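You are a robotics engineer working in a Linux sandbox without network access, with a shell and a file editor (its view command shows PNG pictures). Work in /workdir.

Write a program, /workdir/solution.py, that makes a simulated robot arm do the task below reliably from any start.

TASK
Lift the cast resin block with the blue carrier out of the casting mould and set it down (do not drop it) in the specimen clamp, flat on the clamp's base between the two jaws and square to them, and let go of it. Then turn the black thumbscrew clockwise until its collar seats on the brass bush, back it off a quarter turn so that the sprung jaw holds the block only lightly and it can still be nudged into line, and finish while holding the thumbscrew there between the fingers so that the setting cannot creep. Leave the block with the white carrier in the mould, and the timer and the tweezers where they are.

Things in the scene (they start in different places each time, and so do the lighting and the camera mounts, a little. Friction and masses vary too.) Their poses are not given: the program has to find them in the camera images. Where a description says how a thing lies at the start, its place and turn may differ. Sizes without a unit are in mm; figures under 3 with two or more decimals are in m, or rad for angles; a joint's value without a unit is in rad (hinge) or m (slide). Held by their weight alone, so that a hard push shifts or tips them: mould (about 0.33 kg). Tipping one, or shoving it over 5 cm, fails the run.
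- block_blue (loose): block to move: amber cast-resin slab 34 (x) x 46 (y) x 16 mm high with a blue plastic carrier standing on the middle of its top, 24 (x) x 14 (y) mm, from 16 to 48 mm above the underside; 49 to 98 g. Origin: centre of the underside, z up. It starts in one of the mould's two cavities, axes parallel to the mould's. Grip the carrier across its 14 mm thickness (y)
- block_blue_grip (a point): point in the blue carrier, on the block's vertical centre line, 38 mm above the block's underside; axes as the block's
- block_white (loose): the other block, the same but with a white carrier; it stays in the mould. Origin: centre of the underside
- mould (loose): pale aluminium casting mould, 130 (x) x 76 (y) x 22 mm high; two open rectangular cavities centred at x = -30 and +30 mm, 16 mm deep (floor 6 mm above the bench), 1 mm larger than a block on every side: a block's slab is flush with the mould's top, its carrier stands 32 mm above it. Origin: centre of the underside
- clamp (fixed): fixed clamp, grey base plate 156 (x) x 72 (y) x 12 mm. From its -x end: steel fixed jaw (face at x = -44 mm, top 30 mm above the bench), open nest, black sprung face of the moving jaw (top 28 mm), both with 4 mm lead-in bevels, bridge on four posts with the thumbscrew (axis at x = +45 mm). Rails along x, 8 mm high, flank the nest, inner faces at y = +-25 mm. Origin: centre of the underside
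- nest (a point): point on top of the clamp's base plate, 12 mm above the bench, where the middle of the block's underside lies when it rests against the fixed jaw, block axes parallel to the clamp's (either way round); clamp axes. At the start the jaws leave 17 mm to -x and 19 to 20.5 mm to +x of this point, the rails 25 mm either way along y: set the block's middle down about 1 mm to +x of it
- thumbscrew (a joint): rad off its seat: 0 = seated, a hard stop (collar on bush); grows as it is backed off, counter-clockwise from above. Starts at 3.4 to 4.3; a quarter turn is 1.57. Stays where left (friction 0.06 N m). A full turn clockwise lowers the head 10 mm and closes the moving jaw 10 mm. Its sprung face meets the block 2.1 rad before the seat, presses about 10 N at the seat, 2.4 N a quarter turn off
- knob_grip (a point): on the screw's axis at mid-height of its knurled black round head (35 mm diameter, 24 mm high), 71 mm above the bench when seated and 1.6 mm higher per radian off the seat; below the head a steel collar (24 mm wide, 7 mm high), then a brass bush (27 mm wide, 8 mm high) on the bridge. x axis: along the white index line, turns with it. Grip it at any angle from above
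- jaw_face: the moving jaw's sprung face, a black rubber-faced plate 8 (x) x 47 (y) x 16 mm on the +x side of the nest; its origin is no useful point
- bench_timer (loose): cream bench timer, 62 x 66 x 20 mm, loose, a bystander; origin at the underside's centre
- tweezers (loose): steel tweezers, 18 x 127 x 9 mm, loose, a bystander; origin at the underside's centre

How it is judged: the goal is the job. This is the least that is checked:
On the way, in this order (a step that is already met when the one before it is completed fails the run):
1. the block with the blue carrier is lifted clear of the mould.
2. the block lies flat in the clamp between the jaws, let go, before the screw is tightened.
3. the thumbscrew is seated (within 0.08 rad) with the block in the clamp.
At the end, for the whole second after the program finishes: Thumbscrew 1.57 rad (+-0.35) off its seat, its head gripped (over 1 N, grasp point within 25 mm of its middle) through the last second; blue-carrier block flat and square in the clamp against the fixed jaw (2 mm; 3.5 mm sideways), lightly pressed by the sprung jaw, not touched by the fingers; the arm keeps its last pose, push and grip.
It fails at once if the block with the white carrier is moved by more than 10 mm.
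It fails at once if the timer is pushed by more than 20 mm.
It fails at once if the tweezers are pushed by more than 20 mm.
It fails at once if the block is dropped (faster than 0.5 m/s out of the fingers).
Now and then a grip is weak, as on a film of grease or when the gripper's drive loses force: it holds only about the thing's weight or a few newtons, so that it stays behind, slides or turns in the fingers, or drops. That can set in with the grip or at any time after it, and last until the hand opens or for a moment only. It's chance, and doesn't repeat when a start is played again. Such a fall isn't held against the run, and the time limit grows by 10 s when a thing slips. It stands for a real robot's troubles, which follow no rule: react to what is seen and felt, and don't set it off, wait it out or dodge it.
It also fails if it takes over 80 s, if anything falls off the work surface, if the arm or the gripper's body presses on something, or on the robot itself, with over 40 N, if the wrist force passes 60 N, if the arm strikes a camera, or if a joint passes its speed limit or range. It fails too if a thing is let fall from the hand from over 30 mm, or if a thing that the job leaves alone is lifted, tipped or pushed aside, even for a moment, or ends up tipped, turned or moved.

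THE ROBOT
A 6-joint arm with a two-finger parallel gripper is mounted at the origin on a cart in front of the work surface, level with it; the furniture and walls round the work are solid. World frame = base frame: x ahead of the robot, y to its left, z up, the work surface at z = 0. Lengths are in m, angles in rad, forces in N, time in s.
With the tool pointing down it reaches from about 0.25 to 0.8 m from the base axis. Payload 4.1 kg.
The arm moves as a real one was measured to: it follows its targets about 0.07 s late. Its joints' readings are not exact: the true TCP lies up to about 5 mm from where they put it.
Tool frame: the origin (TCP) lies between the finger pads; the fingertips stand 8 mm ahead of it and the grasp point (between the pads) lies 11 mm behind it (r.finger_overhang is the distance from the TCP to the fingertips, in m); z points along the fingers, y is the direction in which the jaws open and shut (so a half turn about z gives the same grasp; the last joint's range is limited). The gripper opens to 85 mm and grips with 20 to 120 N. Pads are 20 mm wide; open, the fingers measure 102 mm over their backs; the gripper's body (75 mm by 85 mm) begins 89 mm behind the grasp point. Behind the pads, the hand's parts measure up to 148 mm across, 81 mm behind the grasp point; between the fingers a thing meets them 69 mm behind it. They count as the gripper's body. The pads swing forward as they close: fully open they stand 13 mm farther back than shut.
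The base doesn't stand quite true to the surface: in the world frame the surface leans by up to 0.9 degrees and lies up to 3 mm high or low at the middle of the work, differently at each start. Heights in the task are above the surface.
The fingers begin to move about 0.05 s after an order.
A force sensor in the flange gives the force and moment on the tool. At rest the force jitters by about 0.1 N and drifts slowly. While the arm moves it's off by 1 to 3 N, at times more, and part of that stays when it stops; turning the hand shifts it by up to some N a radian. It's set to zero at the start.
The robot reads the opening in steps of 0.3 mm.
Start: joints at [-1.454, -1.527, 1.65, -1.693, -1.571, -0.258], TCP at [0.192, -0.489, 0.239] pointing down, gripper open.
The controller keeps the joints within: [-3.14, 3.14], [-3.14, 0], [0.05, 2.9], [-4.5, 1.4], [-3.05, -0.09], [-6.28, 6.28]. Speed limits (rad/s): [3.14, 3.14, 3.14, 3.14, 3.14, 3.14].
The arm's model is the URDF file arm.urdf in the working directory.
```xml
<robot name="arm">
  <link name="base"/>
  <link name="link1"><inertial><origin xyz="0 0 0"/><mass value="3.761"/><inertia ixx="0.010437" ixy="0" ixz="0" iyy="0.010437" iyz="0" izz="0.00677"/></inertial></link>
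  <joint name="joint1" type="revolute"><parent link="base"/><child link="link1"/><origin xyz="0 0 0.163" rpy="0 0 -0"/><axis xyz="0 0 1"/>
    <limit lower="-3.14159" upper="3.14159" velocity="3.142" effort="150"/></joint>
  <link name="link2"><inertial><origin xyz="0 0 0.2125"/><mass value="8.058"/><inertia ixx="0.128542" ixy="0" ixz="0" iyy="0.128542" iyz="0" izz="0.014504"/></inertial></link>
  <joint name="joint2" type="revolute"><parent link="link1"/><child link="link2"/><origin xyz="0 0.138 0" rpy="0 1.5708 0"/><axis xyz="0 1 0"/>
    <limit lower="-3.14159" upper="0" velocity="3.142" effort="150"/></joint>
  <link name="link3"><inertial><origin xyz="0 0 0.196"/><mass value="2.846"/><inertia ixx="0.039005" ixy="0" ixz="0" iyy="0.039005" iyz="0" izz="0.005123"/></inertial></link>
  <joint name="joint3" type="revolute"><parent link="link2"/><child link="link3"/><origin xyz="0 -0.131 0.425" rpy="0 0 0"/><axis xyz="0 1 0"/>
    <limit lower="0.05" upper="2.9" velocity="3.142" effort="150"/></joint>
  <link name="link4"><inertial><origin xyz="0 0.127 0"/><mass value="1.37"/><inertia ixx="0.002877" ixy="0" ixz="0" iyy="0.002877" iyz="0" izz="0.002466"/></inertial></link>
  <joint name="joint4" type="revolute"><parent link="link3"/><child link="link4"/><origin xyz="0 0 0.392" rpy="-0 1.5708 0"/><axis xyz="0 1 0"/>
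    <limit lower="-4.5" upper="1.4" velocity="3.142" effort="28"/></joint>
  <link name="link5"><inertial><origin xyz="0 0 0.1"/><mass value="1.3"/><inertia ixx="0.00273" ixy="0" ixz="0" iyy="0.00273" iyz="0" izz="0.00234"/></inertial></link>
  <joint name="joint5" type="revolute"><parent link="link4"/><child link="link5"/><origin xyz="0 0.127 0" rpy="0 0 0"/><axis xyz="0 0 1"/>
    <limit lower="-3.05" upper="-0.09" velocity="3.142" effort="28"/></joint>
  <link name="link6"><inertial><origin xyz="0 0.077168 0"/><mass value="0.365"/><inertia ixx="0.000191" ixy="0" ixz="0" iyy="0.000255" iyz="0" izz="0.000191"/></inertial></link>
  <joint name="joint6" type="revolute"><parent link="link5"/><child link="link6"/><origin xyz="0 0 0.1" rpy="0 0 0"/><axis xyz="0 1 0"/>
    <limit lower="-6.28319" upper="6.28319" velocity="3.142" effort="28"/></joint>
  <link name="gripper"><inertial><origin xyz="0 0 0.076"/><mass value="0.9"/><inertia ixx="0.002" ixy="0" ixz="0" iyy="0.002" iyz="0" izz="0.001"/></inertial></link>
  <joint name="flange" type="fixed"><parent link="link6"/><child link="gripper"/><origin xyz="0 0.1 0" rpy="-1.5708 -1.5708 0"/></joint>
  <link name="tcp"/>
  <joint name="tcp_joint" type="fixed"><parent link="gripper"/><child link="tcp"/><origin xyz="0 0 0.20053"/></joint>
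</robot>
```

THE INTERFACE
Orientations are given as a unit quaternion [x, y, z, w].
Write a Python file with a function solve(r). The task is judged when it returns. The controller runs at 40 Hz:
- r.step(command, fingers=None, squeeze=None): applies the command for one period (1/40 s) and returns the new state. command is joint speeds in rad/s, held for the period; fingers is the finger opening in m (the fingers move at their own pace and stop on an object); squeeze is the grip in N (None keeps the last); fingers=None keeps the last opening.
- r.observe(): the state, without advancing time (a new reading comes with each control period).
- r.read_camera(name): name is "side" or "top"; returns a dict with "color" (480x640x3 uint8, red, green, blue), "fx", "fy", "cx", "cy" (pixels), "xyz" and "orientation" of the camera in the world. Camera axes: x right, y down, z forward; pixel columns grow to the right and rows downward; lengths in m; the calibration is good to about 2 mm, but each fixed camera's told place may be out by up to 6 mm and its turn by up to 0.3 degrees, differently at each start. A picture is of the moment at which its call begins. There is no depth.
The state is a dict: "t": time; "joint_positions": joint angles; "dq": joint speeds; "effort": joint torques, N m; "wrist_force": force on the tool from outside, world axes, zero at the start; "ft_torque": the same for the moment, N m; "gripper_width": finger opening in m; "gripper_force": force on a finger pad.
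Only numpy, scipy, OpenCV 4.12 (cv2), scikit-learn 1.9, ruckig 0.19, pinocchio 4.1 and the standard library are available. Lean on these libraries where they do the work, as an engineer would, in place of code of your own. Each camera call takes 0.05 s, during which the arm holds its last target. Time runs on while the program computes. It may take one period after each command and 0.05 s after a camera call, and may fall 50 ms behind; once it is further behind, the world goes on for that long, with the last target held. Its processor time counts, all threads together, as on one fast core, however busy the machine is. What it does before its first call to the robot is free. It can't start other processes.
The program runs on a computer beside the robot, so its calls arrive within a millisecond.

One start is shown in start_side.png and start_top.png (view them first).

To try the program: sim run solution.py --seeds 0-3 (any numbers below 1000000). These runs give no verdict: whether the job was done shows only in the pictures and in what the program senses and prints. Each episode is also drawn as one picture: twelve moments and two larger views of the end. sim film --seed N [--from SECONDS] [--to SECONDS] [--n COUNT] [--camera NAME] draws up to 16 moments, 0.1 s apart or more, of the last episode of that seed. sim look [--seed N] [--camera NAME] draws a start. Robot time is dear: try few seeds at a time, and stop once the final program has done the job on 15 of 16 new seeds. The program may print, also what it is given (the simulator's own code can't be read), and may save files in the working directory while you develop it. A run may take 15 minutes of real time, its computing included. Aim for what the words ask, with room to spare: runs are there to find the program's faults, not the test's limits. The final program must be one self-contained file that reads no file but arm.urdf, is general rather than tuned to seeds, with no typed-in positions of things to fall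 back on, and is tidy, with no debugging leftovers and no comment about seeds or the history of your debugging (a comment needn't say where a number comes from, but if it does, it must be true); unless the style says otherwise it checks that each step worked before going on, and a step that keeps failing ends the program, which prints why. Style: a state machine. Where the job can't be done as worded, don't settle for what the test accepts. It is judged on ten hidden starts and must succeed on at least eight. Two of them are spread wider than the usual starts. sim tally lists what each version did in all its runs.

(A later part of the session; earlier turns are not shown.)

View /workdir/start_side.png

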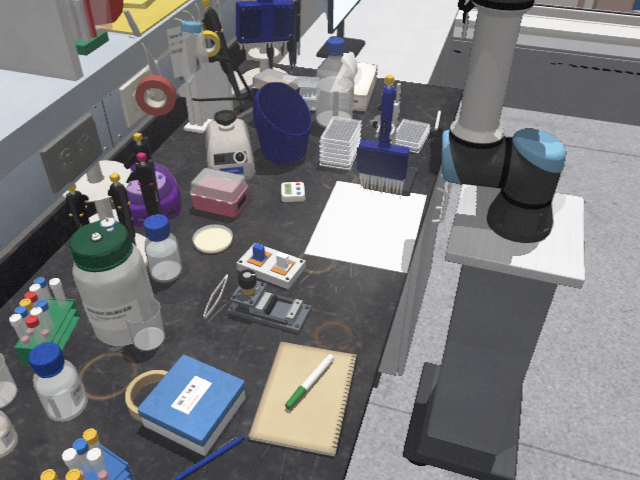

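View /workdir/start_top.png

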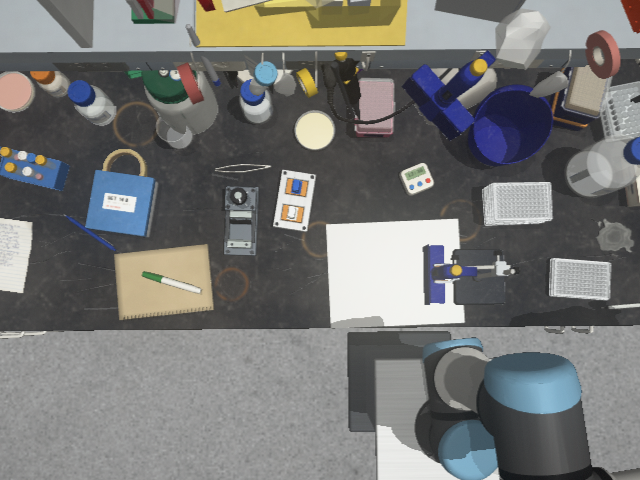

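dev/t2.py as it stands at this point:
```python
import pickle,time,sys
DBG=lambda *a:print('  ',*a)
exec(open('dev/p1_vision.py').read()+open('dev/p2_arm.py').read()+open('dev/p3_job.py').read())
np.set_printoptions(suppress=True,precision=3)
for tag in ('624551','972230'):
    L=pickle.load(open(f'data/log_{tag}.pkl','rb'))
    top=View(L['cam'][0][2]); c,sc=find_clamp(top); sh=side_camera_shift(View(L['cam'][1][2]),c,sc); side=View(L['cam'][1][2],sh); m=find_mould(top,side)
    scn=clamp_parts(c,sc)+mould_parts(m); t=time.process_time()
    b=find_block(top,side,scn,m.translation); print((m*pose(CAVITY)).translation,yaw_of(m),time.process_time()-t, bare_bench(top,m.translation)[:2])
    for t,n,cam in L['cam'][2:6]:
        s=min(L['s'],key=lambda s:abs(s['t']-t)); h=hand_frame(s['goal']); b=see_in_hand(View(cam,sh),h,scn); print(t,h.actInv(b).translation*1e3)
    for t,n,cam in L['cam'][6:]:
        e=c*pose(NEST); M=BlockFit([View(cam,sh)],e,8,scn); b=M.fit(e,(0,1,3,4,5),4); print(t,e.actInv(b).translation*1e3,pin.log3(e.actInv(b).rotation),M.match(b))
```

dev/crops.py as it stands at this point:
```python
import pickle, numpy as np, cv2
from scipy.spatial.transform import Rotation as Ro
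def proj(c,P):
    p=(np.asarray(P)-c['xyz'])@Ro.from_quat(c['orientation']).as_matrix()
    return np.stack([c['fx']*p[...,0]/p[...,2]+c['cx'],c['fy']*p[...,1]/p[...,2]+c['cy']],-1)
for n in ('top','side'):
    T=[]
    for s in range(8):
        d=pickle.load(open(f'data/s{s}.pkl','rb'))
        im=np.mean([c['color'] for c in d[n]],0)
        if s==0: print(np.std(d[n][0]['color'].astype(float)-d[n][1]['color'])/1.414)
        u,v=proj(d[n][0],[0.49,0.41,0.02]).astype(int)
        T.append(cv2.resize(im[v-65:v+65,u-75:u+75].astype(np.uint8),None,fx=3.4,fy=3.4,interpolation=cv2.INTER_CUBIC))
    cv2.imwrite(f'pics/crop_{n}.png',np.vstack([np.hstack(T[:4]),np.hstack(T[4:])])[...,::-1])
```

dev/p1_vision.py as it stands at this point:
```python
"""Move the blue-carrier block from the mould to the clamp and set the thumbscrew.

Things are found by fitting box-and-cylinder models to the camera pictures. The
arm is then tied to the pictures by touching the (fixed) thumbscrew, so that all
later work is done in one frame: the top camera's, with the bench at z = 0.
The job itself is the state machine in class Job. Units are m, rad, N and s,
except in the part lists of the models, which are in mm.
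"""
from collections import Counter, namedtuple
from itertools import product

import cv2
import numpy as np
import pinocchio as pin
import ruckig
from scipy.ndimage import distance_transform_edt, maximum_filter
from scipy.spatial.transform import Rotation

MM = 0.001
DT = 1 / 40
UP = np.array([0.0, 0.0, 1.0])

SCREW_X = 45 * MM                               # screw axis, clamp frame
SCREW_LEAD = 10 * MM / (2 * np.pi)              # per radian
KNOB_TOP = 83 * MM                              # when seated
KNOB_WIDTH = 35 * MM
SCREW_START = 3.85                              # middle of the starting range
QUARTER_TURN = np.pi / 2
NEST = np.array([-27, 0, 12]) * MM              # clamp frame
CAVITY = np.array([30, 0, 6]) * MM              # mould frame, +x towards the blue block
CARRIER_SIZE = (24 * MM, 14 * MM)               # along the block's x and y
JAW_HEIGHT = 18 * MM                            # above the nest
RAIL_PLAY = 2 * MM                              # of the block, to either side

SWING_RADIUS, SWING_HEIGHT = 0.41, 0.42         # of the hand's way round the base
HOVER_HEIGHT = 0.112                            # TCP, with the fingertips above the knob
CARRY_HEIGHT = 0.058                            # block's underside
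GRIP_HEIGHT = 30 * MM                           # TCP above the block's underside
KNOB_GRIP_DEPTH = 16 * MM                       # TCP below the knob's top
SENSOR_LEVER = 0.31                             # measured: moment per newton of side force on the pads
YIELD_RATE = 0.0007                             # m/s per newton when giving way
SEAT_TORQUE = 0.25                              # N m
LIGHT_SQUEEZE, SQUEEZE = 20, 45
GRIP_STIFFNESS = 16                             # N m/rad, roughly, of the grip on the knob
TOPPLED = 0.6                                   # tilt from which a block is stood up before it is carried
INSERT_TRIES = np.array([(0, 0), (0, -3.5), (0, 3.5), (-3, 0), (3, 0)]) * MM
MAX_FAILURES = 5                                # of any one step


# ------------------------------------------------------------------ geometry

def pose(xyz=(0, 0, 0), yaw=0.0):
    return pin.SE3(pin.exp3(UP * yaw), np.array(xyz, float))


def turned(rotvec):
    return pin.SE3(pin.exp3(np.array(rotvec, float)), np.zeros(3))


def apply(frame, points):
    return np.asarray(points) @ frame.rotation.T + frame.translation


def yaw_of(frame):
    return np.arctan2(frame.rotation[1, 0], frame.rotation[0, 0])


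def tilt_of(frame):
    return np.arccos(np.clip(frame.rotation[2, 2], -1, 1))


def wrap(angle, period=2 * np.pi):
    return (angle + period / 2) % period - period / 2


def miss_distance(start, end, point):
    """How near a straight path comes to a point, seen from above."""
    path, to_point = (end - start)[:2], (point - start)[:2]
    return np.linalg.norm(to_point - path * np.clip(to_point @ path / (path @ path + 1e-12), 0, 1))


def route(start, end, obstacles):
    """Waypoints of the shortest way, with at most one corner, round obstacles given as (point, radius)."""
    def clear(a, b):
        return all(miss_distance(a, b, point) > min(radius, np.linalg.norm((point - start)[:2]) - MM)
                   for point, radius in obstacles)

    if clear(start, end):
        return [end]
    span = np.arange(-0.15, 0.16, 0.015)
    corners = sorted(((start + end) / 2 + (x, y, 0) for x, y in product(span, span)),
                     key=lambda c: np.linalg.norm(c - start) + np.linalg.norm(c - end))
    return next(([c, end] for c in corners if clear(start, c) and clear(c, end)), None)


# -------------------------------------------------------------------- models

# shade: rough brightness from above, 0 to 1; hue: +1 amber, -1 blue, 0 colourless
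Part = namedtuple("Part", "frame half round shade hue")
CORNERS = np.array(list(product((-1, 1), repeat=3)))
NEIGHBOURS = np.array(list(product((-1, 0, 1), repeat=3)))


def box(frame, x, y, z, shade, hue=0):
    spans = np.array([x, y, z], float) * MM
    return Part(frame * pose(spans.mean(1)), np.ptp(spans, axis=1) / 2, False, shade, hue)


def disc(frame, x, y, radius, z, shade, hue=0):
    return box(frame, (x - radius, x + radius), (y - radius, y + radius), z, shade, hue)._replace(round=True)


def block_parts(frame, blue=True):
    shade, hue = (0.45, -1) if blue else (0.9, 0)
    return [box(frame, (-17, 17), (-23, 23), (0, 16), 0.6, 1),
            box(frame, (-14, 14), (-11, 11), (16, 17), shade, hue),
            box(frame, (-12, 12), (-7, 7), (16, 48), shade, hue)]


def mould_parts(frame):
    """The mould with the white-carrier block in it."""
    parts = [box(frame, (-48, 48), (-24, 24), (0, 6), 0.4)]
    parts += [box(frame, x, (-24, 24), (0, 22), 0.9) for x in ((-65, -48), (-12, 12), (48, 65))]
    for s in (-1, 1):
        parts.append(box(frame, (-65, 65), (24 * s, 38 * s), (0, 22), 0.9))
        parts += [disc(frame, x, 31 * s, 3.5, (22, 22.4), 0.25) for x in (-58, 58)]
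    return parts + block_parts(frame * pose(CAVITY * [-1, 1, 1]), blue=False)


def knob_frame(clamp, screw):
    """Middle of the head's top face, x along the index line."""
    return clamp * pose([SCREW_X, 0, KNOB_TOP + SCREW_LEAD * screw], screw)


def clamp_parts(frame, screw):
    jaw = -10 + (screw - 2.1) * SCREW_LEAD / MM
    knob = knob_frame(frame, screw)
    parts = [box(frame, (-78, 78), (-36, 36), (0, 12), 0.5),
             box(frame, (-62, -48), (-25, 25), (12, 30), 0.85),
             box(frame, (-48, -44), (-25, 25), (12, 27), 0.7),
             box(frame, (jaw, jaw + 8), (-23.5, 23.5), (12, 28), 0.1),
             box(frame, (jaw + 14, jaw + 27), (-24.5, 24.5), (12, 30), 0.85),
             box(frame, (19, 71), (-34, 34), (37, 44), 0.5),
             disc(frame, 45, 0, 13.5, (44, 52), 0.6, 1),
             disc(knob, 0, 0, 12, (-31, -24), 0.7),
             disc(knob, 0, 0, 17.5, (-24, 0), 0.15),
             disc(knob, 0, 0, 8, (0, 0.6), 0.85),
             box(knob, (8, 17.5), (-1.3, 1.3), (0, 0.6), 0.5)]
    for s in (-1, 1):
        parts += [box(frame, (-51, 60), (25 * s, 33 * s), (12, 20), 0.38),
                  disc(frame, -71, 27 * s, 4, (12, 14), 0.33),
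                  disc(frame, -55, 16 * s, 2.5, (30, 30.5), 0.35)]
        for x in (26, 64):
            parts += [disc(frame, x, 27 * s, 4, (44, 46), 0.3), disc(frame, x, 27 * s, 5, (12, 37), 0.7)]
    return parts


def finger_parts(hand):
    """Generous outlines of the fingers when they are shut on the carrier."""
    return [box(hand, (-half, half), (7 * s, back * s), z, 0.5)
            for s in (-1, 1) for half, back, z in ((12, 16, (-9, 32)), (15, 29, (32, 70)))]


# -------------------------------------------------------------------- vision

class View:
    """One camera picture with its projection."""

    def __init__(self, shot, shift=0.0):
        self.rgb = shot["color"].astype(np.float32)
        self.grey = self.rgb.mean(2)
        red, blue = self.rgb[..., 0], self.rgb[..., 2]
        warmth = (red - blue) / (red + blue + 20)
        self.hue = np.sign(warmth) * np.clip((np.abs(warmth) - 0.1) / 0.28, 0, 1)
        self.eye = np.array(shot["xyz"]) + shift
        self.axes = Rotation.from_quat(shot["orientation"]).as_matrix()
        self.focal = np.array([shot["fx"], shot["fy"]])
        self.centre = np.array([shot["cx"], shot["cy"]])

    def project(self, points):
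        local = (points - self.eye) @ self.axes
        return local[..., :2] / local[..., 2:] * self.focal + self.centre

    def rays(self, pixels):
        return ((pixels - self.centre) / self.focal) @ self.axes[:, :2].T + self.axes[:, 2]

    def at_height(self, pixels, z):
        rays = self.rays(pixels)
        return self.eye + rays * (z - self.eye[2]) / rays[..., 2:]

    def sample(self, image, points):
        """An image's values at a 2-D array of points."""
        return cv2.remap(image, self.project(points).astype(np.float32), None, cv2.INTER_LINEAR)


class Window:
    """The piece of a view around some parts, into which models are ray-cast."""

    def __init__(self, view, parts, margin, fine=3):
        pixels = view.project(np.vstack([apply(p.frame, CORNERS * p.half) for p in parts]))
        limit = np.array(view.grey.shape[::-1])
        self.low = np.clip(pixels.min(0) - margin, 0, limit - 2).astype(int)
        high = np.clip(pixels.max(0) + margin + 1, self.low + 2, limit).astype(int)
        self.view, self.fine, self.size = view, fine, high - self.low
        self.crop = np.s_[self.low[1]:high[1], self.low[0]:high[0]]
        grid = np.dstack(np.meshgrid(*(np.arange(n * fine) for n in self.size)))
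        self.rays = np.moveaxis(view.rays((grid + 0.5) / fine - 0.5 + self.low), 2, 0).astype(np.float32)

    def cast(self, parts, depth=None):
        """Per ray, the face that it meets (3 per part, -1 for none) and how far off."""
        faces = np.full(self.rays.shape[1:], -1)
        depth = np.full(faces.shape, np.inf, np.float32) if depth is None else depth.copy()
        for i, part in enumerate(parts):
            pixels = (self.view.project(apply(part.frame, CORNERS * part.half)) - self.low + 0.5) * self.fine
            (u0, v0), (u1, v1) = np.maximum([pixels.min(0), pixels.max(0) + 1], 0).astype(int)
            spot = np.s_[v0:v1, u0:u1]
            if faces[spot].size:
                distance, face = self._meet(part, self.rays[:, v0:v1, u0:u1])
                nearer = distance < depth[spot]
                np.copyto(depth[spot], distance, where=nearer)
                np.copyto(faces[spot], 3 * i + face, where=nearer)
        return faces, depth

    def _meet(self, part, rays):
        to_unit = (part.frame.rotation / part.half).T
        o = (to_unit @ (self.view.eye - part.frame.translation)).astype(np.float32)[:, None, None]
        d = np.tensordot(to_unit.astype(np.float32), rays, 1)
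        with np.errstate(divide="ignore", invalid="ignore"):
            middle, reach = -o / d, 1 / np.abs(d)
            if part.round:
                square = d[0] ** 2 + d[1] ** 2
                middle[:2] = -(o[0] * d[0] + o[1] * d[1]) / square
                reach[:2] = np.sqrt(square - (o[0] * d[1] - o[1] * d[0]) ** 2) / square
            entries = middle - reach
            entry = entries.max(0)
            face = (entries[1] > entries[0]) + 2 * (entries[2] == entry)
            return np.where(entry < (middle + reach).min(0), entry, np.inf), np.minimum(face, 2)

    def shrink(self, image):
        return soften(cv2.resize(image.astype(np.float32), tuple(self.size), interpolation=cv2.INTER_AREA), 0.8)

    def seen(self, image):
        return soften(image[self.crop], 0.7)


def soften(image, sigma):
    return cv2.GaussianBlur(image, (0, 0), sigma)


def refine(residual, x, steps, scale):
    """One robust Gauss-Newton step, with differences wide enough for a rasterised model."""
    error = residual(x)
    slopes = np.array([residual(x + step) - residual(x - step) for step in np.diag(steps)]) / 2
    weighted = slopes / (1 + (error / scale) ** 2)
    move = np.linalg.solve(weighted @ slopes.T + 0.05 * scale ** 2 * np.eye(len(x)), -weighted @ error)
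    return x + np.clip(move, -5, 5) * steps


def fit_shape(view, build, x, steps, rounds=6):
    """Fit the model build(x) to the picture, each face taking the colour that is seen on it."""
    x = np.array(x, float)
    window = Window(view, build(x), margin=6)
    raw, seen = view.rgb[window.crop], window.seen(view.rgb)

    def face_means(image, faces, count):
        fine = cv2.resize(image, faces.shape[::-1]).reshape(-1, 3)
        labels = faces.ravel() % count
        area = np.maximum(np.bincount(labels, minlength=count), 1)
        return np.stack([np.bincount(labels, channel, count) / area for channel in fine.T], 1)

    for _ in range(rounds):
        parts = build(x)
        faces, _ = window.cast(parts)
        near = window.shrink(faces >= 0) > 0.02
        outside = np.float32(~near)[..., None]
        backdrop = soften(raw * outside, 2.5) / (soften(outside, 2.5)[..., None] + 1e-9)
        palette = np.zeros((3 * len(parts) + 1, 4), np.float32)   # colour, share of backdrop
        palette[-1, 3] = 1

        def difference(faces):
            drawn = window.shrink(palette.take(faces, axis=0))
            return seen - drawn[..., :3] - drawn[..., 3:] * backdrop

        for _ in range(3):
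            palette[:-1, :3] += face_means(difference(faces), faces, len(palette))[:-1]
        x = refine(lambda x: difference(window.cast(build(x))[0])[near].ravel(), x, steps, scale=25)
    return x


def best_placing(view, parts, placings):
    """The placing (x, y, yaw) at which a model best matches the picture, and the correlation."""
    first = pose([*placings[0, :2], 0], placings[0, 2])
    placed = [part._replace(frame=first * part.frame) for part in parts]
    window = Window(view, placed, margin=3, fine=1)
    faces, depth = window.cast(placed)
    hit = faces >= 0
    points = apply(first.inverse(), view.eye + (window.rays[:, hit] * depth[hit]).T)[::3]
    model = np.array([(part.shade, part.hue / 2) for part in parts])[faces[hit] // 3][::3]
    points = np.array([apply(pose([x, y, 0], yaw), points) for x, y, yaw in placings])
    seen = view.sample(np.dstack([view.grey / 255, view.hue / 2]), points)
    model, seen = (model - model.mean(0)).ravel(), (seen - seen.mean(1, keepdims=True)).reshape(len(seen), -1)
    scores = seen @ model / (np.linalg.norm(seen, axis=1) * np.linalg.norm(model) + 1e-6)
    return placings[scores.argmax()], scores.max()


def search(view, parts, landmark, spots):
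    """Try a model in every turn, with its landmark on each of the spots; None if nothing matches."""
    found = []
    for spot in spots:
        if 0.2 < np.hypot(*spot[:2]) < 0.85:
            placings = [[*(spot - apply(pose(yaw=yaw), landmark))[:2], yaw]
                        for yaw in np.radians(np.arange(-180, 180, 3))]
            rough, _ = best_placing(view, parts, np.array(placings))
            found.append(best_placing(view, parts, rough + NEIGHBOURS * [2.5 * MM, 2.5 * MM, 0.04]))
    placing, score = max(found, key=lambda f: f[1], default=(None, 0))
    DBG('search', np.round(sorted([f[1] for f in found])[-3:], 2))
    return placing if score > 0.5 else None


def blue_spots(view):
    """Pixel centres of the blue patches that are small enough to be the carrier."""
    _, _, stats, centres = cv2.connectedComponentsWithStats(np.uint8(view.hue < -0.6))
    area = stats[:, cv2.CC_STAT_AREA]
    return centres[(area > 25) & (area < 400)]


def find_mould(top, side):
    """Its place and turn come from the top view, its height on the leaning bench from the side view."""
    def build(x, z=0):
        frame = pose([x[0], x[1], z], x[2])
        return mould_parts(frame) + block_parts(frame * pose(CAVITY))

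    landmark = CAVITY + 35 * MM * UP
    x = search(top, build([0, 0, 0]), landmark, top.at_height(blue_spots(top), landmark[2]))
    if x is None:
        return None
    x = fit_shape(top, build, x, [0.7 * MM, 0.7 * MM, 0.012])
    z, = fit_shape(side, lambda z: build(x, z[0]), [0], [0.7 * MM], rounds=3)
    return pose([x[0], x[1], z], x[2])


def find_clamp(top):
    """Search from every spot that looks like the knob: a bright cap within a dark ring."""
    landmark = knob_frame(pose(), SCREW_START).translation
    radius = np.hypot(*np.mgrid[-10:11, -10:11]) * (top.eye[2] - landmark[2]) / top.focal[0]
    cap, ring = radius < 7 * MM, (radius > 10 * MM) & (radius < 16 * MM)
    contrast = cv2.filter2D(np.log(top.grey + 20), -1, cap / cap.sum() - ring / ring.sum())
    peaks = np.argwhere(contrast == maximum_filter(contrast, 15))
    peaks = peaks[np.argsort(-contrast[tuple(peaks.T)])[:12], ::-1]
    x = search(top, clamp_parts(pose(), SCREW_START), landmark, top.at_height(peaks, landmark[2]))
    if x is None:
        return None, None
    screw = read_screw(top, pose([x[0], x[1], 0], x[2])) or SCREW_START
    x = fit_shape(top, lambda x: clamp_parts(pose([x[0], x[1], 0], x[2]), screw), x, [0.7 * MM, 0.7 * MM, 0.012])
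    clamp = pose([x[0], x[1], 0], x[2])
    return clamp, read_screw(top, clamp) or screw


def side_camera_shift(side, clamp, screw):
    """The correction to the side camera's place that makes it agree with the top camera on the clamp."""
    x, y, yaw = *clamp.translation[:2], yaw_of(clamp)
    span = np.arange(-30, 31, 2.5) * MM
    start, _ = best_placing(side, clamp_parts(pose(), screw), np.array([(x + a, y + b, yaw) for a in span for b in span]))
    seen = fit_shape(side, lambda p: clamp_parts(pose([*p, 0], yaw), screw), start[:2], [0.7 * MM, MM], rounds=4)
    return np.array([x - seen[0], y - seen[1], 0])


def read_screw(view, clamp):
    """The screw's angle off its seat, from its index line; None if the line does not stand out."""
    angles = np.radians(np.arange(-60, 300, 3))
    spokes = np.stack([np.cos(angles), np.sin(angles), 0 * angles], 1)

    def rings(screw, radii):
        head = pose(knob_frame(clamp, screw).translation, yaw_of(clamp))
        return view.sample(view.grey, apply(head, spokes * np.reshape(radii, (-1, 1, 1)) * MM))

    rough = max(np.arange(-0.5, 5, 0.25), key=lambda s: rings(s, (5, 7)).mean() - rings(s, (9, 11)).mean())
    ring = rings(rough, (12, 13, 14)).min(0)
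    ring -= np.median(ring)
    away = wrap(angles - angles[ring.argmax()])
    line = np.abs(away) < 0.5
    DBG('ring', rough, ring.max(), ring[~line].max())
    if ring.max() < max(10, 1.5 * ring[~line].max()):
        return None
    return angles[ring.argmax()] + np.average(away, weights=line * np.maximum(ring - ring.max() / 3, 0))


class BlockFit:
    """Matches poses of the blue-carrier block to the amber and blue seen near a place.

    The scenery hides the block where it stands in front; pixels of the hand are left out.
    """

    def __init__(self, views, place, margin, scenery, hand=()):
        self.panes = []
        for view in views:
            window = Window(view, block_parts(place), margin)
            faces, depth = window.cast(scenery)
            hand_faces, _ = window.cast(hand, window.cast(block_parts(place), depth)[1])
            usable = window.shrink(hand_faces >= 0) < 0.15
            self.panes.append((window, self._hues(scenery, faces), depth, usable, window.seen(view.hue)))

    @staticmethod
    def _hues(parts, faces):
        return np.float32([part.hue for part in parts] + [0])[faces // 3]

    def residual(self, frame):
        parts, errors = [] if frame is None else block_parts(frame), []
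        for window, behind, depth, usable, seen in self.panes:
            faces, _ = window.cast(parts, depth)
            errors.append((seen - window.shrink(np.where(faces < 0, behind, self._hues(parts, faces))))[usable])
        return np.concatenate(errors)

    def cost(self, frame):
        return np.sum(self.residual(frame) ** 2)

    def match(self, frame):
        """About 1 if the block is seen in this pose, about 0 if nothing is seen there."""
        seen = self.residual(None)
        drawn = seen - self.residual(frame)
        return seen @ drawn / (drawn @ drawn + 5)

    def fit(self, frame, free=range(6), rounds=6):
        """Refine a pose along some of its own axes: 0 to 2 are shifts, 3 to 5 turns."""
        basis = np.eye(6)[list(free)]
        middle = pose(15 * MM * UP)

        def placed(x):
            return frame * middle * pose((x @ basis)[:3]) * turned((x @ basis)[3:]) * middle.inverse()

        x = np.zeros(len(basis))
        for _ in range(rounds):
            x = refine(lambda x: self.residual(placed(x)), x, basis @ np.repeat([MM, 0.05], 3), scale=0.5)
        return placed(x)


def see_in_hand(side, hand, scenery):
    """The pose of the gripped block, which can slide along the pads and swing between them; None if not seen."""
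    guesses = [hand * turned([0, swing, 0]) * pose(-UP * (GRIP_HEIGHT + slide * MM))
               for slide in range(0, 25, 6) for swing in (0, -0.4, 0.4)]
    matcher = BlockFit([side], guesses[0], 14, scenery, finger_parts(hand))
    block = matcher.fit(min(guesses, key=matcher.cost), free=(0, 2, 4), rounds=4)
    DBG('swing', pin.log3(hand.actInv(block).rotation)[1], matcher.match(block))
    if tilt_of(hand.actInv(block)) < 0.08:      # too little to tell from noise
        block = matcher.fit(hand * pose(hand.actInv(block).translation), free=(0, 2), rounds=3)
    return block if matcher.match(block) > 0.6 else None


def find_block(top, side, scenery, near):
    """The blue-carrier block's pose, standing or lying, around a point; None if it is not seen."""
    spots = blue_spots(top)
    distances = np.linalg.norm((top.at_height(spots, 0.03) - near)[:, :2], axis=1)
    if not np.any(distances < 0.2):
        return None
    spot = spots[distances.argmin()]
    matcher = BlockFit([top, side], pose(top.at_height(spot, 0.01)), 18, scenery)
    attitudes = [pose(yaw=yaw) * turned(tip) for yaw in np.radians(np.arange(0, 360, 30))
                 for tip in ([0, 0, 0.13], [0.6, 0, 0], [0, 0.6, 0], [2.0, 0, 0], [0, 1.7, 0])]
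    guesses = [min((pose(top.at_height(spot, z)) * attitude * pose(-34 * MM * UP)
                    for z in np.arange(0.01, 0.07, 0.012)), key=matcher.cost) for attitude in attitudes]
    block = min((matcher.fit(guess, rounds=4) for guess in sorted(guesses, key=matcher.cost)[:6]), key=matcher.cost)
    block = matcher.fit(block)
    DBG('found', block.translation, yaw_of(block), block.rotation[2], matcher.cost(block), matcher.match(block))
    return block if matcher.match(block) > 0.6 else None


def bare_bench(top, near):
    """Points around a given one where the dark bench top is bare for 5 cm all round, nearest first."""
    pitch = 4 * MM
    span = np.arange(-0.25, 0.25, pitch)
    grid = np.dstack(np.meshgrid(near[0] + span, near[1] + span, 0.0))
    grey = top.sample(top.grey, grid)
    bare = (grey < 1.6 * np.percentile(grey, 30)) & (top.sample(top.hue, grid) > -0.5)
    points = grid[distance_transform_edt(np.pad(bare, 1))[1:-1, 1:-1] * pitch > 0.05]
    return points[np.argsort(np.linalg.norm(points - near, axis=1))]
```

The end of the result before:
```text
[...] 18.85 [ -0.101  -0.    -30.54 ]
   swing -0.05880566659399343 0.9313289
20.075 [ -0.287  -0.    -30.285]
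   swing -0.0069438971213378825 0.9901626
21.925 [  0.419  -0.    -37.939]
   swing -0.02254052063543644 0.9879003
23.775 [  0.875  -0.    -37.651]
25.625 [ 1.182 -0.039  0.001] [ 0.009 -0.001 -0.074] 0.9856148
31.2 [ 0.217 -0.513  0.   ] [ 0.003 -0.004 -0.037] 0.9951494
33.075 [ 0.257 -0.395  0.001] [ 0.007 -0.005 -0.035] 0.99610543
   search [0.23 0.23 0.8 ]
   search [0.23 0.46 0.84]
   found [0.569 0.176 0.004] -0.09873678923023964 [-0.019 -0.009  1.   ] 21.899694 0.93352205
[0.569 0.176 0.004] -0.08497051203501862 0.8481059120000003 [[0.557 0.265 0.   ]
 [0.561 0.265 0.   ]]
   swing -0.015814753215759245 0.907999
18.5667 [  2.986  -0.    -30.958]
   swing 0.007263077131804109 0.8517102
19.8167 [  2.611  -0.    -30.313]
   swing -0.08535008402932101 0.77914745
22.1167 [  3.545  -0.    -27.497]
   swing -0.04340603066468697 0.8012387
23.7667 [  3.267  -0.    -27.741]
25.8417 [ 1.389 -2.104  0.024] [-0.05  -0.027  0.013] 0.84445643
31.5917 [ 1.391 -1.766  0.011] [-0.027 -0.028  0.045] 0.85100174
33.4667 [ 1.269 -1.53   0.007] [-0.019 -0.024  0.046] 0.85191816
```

```bash
cd /workdir; cat > dev/t3.py <<'E'
import pickle,time,sys,copy
DBG=lambda *a:a[0]=='search' and print('  ',*a,end='')
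exec(open('dev/p1_vision.py').read()+open('dev/p2_arm.py').read()+open('dev/p3_job.py').read())
np.set_printoptions(suppress=True,precision=2,linewidth=200)
for s in range(8):
    d=pickle.load(open(f'data/s{s}.pkl','rb'))
    top=View(d['top'][0]); c,sc=find_clamp(top); sh=side_camera_shift(View(d['side'][0]),c,sc); side=View(d['side'][0],sh); m=find_mould(top,side)
    b=lambda x: mould_parts(pose([*x,0])*m)+block_parts(pose([*x,0])*m*pose(CAVITY)); o=[]
    for v in (top,side):
        l=copy.copy(v); l.rgb=np.dstack([v.rgb@np.float32([.3,.59,.11])]*3); ch=copy.copy(v); ch.rgb=v.rgb-l.rgb
        a,bb=fit_shape(l,b,[0,0],[.0007]*2),fit_shape(ch,b,[0,0],[.0007]*2)
        h=BlockFit([v],m*pose(CAVITY),8,mould_parts(m)+clamp_parts(c,sc)).fit(m*pose(CAVITY),(0,1)).translation-apply(m,CAVITY)
        o+=[a*1e3,(bb-a)*1e3,h[:2]*1e3,'|']
    print(s,*o)
    if s==4: u,w=side.project(apply(m,CAVITY+[0,0,.035])).astype(int); r=side.rgb[w,u-12:u+12]; print(r@[.299,.587,.114]); print(r[:,2]-r[:,0])
E
python3 dev/t3.py
```

```text
   search [0.21 0.21 0.76]   search [0.2  0.87]0 [ 0.53 -0.05] [-0.59  0.19] [-0.72 -0.03] | [0.31 0.32] [-0.26  0.44] [ 0.41 -0.15] |
   search [0.21 0.23 0.79]   search [0.28 0.49 0.83]1 [-0.06  0.  ] [-0.18 -0.22] [-0.44 -0.1 ] | [-0.39 -0.44] [-0.1   0.69] [-0.2  -0.81] |
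   search [0.24 0.24 0.73]   search [0.22 0.46 0.86]2 [0.31 0.04] [-0.59  0.04] [-0.29  0.07] | [1.25 0.45] [-0.55  0.96] [0.56 0.59] |
   search [0.26 0.28 0.77]   search [0.26 0.38 0.81]3 [-0.15 -0.  ] [-0.77  0.  ] [-1.15 -0.26] | [-0.95 -0.38] [-0.6   0.86] [-1.27 -0.11] |
   search [0.23 0.23 0.8 ]   search [0.23 0.46 0.84]4 [ 0.3 -0.2] [-0.4   0.42] [-0.31  0.14] | [1.08 0.52] [-0.27  1.11] [0.73 1.4 ] |
[ 74.31  74.11 143.83 219.7  235.7  238.11 204.6   89.72  61.42  64.48  59.81  59.11  62.11  59.22  64.56  63.82  58.74 137.59 219.16 236.11 234.41 230.71 220.41 193.01]
[-3.  1.  0.  1.  1.  1. 11. 54. 58. 57. 62. 61. 61. 62. 65. 60. 50. 29.  5.  1.  0. -1.  0. -2.]
   search [0.23 0.25 0.8 ]   search [0.23 0.46 0.82]5 [ 0.51 -0.07] [-0.76  0.03] [-0.48 -0.06] | [1.06 0.44] [-0.26  0.27] [ 1.14 -0.09] |
   search [0.24 0.26 0.78]   search [0.35 0.48 0.82]6 [0.08 0.04] [-0.31 -0.17] [-0.9  -0.16] | [-0.69 -0.27] [-0.36  0.29] [-0.63 -0.66] |
   search [0.25 0.26 0.78]   search [0.21 0.46 0.82]7 [-0. -0.] [-0.64  0.02] [-0.65 -0.07] | [-0.56 -0.09] [-0.32  0.02] [-0.54 -0.72] |
```

```bash
cd /workdir; sed -i 's/score > 0.5 else/score > 0.55 else/' dev/p1_vision.py; cat dev/p1_vision.py dev/p2_arm.py dev/p3_job.py dev/wrap.py > dev/run.py; time sim run dev/run.py --seeds 4-7 | grep -v -e search -e '0.00 ring'
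```

```text
seed 4: ran (20.71 s, 0.63 s of it while the program computed)
  peaks (forces smoothed over 0.04 s; joint_speed as a share of its limit): {'wrist_N': 19.33, 'joint_speed': 0.7}
  printed:
       0.00 > survey
       0.00 [0.4521 0.3156 0.0896] -0.2452 4.155 [0.5688 0.1761 0.0045] -0.085
       0.00 > approach
       4.86 > touch_knob
       6.66 > centre_on_knob
       10.41 closed 0.0336 19.8221 [ 0.3298 -0.8718  0.6806] [0.4594 0.3134 0.0761]
       14.08 closed 0.0336 19.811 [-0.0363  0.5149  0.7622] [0.4604 0.3177 0.0749]
       14.08 offset [0.0083 0.0021 0.0038]
       14.26 > grasp
       18.38 closed 0.0115 47.0469 [0.29   0.0727 1.7052] [0.569  0.1761 0.0347]
       18.38 > lift
       19.41 > carry
    19.4 s, carry: there is no clear way to the clamp; giving up
    log 972230
seed 5: stopped at 15.08 s: the arm or the gripper's body pressed on something with over 40 N (gripper body/arm wrist3 on hung_pipettes_c7) (15.08 s, 0.61 s of it while the program computed)
  peaks (forces smoothed over 0.04 s; joint_speed as a share of its limit): {'wrist_N': 42.32, 'joint_speed': 0.7}
  printed:
       0.00 > survey
       0.00 [0.4684 0.382  0.0885] -0.0086 3.4707 [0.5688 0.2165 0.004 ] -0.0115
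       0.00 > approach
       4.91 > touch_knob
       6.68 > centre_on_knob
       9.93 closed 0.0336 19.8348 [ 0.5195 -0.3056  0.8273] [0.4713 0.3818 0.0736]
       13.56 closed 0.0336 19.7694 [-0.3857  0.4571  0.7954] [0.4713 0.3859 0.0738]
       13.56 offset [0.0028 0.0038 0.0012]
       13.73 > grasp
    log 595001
seed 6: ran (20.16 s, 0.88 s of it while the program computed)
  peaks (forces smoothed over 0.04 s; joint_speed as a share of its limit): {'wrist_N': 12.19, 'joint_speed': 0.7}
  printed:
       0.00 > survey
       0.00 [0.4803 0.4519 0.0893] -0.0603 3.9402 [0.4821 0.328  0.0056] -0.0662
       0.00 > approach
       5.23 > touch_knob
       6.86 > centre_on_knob
       9.71 closed 0.0336 20.1523 [ 0.5229 -0.7083  0.8916] [0.4812 0.4516 0.0738]
       13.58 closed 0.0336 19.6995 [-0.4936  0.5203  1.2731] [0.4814 0.4576 0.075 ]
       13.58 offset [0.0011 0.0056 0.0032]
       13.76 > grasp
       17.83 closed 0.0115 46.5919 [0.3302 0.0045 1.9255] [0.4823 0.3281 0.0359]
       17.83 > lift
       18.86 > carry
    18.9 s, carry: there is no clear way to the clamp; giving up
    log 824353
seed 7: ran (36.48 s, 0.78 s of it while the program computed)
  peaks (forces smoothed over 0.04 s; joint_speed as a share of its limit): {'wrist_N': 13.62, 'joint_speed': 0.7}
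  printed:
       0.00 > survey
       0.00 [0.4244 0.4409 0.089 ] 0.1071 3.7674 [0.5388 0.3324 0.0061] -0.0392
       0.00 > approach
       5.16 > touch_knob
       6.76 > centre_on_knob
       9.23 closed 0.0336 20.3167 [ 0.0754 -0.0442  0.5474] [0.424  0.4407 0.0732]
       12.78 closed 0.0336 19.7448 [-0.3179  0.4518  0.9209] [0.4236 0.4439 0.074 ]
       12.78 offset [-0.0008  0.003   0.0042]
       12.96 > grasp
       17.03 closed 0.0112 46.3883 [0.06   0.0879 2.0921] [0.539  0.3324 0.0365]
       17.03 > lift
       18.06 > carry
       19.98 > align
       20.08 swing -0.0402 0.9497
       20.08 held [ -0.1361  -0.     -28.9077] [0. 0. 0.]
       20.58 > insert
       22.38 down True [0.3242 0.1764 1.4484] [-0.3674 -0.1585  8.5923]
       23.26 rail [-0.1611  2.4121  2.9487]
       24.16 down [-0.2534  0.0873  1.2596] [0.3694 0.6296 3.6534]
       24.16 > release
       25.76 match 0.9799
       25.76 in nest [ 0.5479 -1.3585  0.0019] 0.0158 -0.0182
       25.76 > grip_knob
       29.06 closed 0.0322 45.2681 [-0.3297 -1.0259  2.4903] [0.4245 0.4409 0.0735]
       29.06 > tighten
       33.13 seat 3.8061 3.7674 [ 1.6151 -4.0293  0.5146 -0.0799  0.0611  0.6211]
       33.13 > back_off
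       34.78 > confirm
       34.88 ring 2.75 73.1276 23.2552
       35.03 match 0.9892
       35.03 in nest [-0.0312 -1.0614  0.0062] 0.0287 0.0058
    Done: block in the clamp, thumbscrew held 1.57 rad off its seat.
    log 738037
seed 4 drawn, picture: /workdir/pics/film_15_4.png
seed 5 drawn, picture: /workdir/pics/film_15_5.png
seed 6 drawn, picture: /workdir/pics/film_15_6.png
seed 7 drawn, picture: /workdir/pics/film_15_7.png
4 run

real	1m0.284s
user	0m0.025s
sys	0m0.008s
```

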